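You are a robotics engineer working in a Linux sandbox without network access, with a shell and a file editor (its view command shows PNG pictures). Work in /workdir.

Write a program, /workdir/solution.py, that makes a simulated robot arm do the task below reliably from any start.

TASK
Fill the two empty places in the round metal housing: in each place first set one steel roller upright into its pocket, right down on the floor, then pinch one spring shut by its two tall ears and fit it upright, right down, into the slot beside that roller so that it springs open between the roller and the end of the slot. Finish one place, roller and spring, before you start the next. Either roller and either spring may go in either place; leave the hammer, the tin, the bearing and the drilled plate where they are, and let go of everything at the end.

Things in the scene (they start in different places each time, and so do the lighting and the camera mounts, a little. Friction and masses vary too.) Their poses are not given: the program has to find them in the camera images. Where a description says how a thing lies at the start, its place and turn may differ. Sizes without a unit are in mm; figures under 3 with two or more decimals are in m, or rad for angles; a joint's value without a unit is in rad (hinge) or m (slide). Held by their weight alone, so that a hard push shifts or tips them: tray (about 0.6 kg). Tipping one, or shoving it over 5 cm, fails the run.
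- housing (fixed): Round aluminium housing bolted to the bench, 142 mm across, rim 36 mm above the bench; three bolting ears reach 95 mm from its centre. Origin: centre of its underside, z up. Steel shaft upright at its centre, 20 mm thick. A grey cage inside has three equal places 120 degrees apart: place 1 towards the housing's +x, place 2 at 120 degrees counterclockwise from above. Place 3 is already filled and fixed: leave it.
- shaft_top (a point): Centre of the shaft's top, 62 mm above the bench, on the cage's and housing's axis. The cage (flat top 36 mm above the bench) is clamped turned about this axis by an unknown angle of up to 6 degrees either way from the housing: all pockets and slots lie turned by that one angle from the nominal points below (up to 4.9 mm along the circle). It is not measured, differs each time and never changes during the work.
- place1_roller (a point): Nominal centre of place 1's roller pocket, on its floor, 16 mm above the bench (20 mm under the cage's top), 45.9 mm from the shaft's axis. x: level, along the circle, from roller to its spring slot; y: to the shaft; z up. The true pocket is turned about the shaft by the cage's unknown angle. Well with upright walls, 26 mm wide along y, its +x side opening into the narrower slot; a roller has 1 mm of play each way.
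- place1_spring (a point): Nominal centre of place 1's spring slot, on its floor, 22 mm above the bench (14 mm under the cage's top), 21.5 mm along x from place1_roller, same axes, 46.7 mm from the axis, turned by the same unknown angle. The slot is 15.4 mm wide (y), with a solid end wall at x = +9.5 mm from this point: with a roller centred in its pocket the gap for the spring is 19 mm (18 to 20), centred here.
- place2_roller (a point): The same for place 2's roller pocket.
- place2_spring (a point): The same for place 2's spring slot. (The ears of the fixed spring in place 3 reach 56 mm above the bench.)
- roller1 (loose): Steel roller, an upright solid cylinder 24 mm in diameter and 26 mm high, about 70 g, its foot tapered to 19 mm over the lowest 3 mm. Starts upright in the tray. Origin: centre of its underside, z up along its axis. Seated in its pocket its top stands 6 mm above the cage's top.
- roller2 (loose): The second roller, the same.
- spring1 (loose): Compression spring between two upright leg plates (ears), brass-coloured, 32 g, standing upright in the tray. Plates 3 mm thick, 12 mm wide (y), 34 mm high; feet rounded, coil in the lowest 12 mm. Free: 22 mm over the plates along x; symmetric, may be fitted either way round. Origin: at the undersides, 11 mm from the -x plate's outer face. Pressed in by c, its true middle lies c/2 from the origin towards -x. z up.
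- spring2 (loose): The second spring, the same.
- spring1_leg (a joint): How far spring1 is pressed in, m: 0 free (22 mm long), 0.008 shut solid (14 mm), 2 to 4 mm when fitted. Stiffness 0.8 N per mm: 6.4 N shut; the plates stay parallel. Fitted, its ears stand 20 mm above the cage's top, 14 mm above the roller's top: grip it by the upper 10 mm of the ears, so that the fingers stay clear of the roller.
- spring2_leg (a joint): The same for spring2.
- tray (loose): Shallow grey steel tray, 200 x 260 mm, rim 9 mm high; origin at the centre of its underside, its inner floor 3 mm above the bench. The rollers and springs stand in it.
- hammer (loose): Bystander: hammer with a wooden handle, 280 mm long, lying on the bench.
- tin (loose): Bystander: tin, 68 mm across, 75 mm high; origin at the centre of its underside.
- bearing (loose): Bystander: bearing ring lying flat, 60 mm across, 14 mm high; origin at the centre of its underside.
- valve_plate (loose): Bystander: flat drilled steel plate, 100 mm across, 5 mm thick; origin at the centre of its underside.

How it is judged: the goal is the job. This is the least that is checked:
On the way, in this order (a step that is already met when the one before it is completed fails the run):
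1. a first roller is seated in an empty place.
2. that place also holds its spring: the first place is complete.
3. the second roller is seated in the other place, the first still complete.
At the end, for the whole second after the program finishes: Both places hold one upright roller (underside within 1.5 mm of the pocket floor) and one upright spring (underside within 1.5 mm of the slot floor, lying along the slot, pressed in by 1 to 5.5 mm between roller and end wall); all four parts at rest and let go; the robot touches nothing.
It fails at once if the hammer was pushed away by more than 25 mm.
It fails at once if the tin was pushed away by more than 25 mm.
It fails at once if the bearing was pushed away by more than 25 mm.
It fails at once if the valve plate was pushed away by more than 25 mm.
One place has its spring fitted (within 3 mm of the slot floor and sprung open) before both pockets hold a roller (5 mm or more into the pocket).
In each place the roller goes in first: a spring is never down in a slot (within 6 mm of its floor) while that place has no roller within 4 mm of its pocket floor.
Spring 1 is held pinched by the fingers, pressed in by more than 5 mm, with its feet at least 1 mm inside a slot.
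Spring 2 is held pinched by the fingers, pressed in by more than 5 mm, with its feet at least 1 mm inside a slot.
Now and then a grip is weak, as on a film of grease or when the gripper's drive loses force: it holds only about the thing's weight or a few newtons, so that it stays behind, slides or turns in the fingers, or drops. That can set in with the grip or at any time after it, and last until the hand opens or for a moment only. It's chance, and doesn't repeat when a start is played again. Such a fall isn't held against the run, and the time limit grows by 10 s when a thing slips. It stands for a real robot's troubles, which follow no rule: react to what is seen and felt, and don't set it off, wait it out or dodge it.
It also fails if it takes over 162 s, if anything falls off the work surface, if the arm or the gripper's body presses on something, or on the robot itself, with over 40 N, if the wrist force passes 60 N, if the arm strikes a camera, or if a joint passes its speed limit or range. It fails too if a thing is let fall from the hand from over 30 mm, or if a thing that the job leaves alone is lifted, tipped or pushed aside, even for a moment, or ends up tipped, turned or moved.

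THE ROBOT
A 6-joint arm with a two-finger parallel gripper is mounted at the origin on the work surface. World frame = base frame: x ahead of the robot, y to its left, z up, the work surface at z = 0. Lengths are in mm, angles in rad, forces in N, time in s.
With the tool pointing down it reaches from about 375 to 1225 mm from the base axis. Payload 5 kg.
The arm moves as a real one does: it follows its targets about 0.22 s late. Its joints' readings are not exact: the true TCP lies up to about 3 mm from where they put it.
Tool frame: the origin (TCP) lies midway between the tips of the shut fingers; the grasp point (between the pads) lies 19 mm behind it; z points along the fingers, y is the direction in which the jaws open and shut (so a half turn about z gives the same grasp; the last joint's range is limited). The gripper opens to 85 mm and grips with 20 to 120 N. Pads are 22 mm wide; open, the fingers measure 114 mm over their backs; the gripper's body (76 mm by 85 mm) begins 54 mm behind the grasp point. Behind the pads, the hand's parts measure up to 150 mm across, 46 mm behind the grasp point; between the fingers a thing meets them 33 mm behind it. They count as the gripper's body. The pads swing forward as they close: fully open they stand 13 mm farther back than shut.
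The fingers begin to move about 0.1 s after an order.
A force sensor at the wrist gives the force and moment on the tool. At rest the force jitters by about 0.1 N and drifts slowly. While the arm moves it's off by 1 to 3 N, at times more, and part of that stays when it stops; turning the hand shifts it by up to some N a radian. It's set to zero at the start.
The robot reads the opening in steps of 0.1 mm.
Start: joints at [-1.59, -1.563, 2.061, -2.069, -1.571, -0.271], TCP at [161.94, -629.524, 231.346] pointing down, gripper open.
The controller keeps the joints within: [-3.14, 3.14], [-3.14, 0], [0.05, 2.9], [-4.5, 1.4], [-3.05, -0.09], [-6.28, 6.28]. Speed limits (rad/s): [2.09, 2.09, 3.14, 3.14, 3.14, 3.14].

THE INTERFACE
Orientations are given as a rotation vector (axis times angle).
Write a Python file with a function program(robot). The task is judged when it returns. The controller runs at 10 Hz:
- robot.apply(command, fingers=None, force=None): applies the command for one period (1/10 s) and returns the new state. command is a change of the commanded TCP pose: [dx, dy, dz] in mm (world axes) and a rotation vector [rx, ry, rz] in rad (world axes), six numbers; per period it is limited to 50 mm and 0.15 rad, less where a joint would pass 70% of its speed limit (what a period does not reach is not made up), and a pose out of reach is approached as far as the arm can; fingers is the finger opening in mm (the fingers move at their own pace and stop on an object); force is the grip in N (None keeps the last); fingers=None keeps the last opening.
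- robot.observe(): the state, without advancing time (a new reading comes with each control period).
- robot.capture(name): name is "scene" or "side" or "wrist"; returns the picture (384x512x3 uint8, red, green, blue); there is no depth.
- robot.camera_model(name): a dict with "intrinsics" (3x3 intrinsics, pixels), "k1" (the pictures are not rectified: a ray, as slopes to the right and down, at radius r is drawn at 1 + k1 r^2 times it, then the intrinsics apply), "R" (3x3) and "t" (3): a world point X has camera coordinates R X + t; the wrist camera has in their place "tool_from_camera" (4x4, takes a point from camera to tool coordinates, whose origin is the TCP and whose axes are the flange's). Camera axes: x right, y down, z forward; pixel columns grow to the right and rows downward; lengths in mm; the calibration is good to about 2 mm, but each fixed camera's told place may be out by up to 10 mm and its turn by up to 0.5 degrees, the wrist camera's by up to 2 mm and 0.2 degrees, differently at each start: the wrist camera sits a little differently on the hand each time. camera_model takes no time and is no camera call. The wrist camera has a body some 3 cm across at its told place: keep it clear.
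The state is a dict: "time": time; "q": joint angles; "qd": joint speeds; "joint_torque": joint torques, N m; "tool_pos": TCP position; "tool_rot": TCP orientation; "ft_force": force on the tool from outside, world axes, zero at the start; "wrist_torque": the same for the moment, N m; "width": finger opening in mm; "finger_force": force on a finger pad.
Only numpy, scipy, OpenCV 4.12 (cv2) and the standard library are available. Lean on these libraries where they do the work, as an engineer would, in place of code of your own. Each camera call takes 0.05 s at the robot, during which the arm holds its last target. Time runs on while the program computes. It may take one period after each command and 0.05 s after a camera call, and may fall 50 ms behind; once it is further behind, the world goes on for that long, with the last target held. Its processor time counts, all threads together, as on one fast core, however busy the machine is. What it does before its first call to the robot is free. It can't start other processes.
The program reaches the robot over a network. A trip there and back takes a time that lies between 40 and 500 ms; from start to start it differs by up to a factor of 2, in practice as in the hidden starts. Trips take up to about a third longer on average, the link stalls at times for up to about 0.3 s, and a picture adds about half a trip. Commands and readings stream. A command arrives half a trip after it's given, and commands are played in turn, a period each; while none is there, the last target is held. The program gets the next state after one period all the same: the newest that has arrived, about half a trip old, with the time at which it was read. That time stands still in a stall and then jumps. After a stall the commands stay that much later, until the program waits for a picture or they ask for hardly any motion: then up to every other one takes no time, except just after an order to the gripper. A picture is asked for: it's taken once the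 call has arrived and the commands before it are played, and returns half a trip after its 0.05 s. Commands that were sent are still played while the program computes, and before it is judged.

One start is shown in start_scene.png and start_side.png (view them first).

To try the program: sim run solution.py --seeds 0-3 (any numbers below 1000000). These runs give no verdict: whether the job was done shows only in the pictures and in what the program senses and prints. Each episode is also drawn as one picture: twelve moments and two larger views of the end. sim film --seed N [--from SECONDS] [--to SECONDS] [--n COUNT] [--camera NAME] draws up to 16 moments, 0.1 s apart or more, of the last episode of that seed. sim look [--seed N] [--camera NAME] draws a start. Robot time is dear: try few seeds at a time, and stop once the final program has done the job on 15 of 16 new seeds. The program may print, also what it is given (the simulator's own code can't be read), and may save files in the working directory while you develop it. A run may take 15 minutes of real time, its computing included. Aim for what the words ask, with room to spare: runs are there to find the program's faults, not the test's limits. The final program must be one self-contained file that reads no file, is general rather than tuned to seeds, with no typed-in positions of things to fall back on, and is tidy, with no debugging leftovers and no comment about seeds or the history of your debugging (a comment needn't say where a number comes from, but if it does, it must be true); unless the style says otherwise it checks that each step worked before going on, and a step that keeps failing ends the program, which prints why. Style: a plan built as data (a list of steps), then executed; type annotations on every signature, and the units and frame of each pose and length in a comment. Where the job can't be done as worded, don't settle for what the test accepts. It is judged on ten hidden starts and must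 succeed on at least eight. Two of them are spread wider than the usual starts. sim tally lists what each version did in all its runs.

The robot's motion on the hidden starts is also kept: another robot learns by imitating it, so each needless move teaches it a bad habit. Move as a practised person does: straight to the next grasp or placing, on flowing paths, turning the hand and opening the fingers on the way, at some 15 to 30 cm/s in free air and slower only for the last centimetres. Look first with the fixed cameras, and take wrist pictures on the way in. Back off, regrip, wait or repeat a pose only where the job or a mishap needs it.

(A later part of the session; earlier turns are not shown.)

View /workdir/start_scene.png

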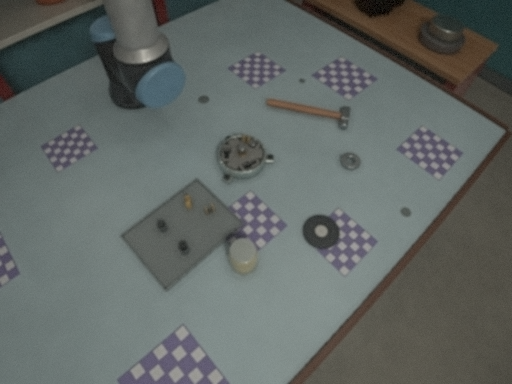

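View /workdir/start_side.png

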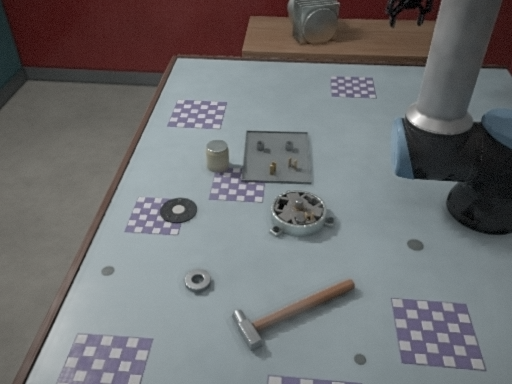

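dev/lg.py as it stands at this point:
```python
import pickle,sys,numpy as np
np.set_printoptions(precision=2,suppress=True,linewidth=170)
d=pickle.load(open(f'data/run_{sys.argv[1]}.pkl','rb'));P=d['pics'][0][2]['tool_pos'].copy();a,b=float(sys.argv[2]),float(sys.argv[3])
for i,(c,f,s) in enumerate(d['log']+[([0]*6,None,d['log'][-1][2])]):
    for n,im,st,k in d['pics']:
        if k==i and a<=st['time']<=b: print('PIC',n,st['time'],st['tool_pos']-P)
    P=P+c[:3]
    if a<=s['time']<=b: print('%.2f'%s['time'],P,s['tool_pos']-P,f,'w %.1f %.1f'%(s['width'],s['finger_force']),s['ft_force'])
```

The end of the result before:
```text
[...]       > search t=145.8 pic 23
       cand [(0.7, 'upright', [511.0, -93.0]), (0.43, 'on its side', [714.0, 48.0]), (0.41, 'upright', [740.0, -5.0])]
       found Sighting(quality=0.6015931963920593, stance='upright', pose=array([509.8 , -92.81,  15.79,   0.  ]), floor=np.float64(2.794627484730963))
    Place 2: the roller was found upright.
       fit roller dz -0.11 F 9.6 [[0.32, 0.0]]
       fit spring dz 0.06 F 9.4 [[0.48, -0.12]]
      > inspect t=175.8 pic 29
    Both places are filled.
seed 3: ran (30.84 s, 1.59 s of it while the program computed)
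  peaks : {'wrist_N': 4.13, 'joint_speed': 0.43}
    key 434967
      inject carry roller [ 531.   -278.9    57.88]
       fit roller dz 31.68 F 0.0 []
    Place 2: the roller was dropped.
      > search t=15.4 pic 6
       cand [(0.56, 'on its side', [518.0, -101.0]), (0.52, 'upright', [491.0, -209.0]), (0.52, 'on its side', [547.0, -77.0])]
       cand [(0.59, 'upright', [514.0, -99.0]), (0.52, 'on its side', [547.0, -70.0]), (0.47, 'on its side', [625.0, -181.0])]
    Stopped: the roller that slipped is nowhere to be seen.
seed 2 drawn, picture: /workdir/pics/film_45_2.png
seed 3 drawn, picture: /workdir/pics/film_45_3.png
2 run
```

```bash
cd /workdir; cp data/run_432297.pkl data/drop_c.pkl; cp data/run_434967.pkl data/drop_d.pkl; python3 dev/lg.py 432297 80.5 86.2 | cut -c1-100; python3 -c "
import pickle,cv2,numpy as np
c=pickle.load(open('data/drop_c.pkl','rb'))['pics'];d=pickle.load(open('data/drop_d.pkl','rb'))['pics']
a=[cv2.resize(p[1],None,fx=1.25,fy=1.25,interpolation=cv2.INTER_CUBIC) for p in [c[8],c[11],c[14],c[15],c[16],c[18],d[6],d[7],d[9]]]
cv2.imwrite('m1.png',np.clip(np.vstack([np.hstack(a[i:i+3]) for i in (0,3,6)])[...,::-1]*1.3,0,255).astype(np.uint8))"
```

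View /workdir/m1.png

```text
80.55 [508.96 -62.5  106.03] [-40.72 198.21 -17.76] None w 33.9 0.0 [0.13 0.41 0.17]
80.65 [514.14 -87.44 106.03] [-43.25 211.29  -7.9 ] None w 33.9 0.0 [-0.18  1.05  0.73]
80.79 [ 518.6  -108.88  106.03] [-42.5  207.97  -1.99] None w 33.9 0.0 [-0.84  0.9   0.15]
80.88 [ 522.14 -125.95  102.38] [-41.76 204.8    2.84] None w 33.9 0.0 [0.96 0.29 0.96]
80.97 [ 524.64 -137.98   91.34] [-39.34 193.94  14.38] None w 33.9 0.0 [ 0.05  0.23 -0.41]
81.08 [ 525.99 -144.49   78.74] [-34.95 173.47  27.12] None w 33.9 0.0 [-1.07  0.49  0.28]
81.18 [ 526.23 -145.63   71.32] [-28.72 144.04  34.69] None w 33.9 0.0 [-0.01  0.17 -0.08]
81.25 [ 526.23 -145.63   70.82] [-24.78 125.21  35.25] None w 33.9 0.0 [ 0.05 -0.15  1.06]
81.37 [ 526.23 -145.63   70.82] [-18.23  93.29  35.28] None w 33.9 0.0 [-1.12  1.27  0.83]
81.49 [ 526.23 -145.63   70.82] [-11.94  62.24  35.27] None w 33.9 0.0 [ 0.25  1.15 -0.06]
81.59 [ 526.23 -145.63   70.82] [-7.69 41.03 33.86] None w 33.9 0.0 [0.93 0.9  0.65]
81.69 [ 526.23 -145.63   70.82] [-4.23 23.97 28.69] None w 33.9 0.0 [-0.24 -0.05  0.77]
81.79 [ 526.23 -145.63   70.82] [-1.95 11.86 19.56] None w 33.9 0.0 [ 0.22 -0.92 -0.43]
81.89 [ 526.23 -145.63   70.82] [-0.78  4.99 10.16] None w 33.9 0.0 [-0.26 -0.38 -0.66]
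81.96 [ 526.23 -145.63   70.82] [-0.5   2.69  5.67] None w 33.9 0.0 [-0.08 -0.33 -0.24]
82.06 [ 526.23 -145.63   70.82] [-0.28  1.03  2.14] None w 33.9 0.0 [-0.64  0.45 -0.84]
PIC wrist 83.0917 [-0.01 -0.   -0.01]
83.17 [ 526.56 -144.88   66.18] [-0.34 -0.75  4.62] None w 33.9 0.0 [-0.44  0.1  -0.1 ]
83.25 [ 527.37 -143.02   54.64] [-1.16 -2.6  16.16] None w 33.9 0.0 [-0.47  0.13 -0.03]
83.39 [ 528.25 -141.01   41.16] [-2.03 -4.59 29.63] None w 33.9 0.0 [-0.51  0.17 -0.05]
83.49 [ 528.74 -139.88   30.28] [-2.5  -5.73 40.54] None w 33.9 0.0 [-0.49  0.07  0.06]
83.56 [ 528.77 -139.83   25.52] [-2.54 -5.82 45.3 ] None w 33.9 0.0 [-0.42  0.19 -0.01]
83.66 [ 528.77 -139.83   23.53] [-2.54 -5.79 47.28] None w 33.9 0.0 [-0.58  0.22 -0.09]
83.78 [ 528.77 -139.83   23.52] [-2.44 -5.72 46.95] None w 33.9 0.0 [-0.71  0.4   0.48]
83.85 [ 528.77 -139.83   23.52] [-2.28 -5.51 45.49] None w 33.9 0.0 [-0.24  0.12  0.54]
83.91 [ 528.77 -139.83   23.52] [-2.   -5.12 42.64] None w 33.9 0.0 [-0.06 -0.35  0.91]
84.08 [ 528.77 -139.83   23.52] [-0.86 -2.68 26.16] 0.0 w 33.9 0.0 [-0.74  0.59  0.76]
84.18 [ 528.77 -139.83   23.52] [-0.44 -1.26 15.46] None w 33.9 0.0 [ 0.04  0.31 -0.54]
84.29 [ 528.77 -139.83   23.52] [-0.24 -0.4   7.21] None w 33.9 0.0 [-0.19 -0.14 -0.47]
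84.39 [ 528.77 -139.83   23.52] [-0.14 -0.11  2.99] None w 33.9 0.0 [-0.41  0.27 -0.55]
84.41 [ 528.77 -139.83   23.52] [-0.13 -0.1   2.54] None w 33.9 0.0 [-0.86  0.37 -0.62]
84.51 [ 528.77 -139.83   23.52] [-0.1  0.   0.9] None w 33.9 0.0 [-0.28  0.24  0.04]
84.67 [ 528.77 -139.83   23.52] [-0.02  0.01  0.15] None w 24.4 0.0 [-0.26  0.18 -0.14]
84.78 [ 528.77 -139.83   23.52] [ 0.14 -0.1   0.2 ] None w 17.5 16.0 [-1.11 -0.1   3.34]
84.88 [ 528.77 -139.83   23.52] [ 0.14 -0.15  0.18] None w 17.5 16.1 [-1.08  0.03  3.6 ]
84.91 [ 528.77 -139.83   23.52] [ 0.13 -0.13  0.18] None w 17.5 16.1 [-1.12 -0.01  3.68]
85.01 [ 528.77 -139.83   23.52] [ 0.13 -0.14  0.16] None w 17.5 16.1 [-1.33  0.08  3.79]
85.14 [ 528.77 -139.83   23.52] [ 0.15 -0.15  0.16] None w 17.5 16.1 [-1.28  0.15  3.88]
85.24 [ 528.77 -139.83   23.52] [ 0.16 -0.13  0.16] None w 17.5 16.1 [-1.29  0.07  3.94]
85.39 [ 528.77 -139.83   23.52] [ 0.17 -0.15  0.16] None w 17.5 16.1 [-1.27  0.12  3.77]
85.49 [ 528.77 -139.83   23.52] [ 0.16 -0.12  0.17] 34.0 w 17.5 16.1 [-1.3   0.12  3.81]
85.53 [ 528.77 -139.83   23.52] [ 0.16 -0.15  0.17] None w 17.5 16.1 [-1.25  0.11  3.84]
85.68 [ 528.77 -139.83   23.52] [ 0.17 -0.16  0.18] None w 17.5 16.1 [-1.24  0.1   3.87]
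85.77 [ 528.77 -139.83   23.52] [ 0.13 -0.13  0.13] None w 17.5 16.1 [-1.24  0.1   3.87]
85.87 [ 528.77 -139.83   23.52] [ 0.16 -0.16  0.18] None w 17.5 16.1 [-1.2   0.11  3.83]
85.97 [ 528.77 -139.83   23.52] [ 0.16 -0.13  0.18] None w 17.5 16.1 [-1.23  0.13  3.92]
86.08 [ 528.77 -139.83   28.36] [ 0.13 -0.12 -4.71] None w 21.1 0.2 [-0.25  0.51 -0.09]
86.17 [ 528.77 -139.83   41.74] [ -0.01   0.02 -18.21] None w 33.4 0.0 [-0.22  0.27 -0.26]
```

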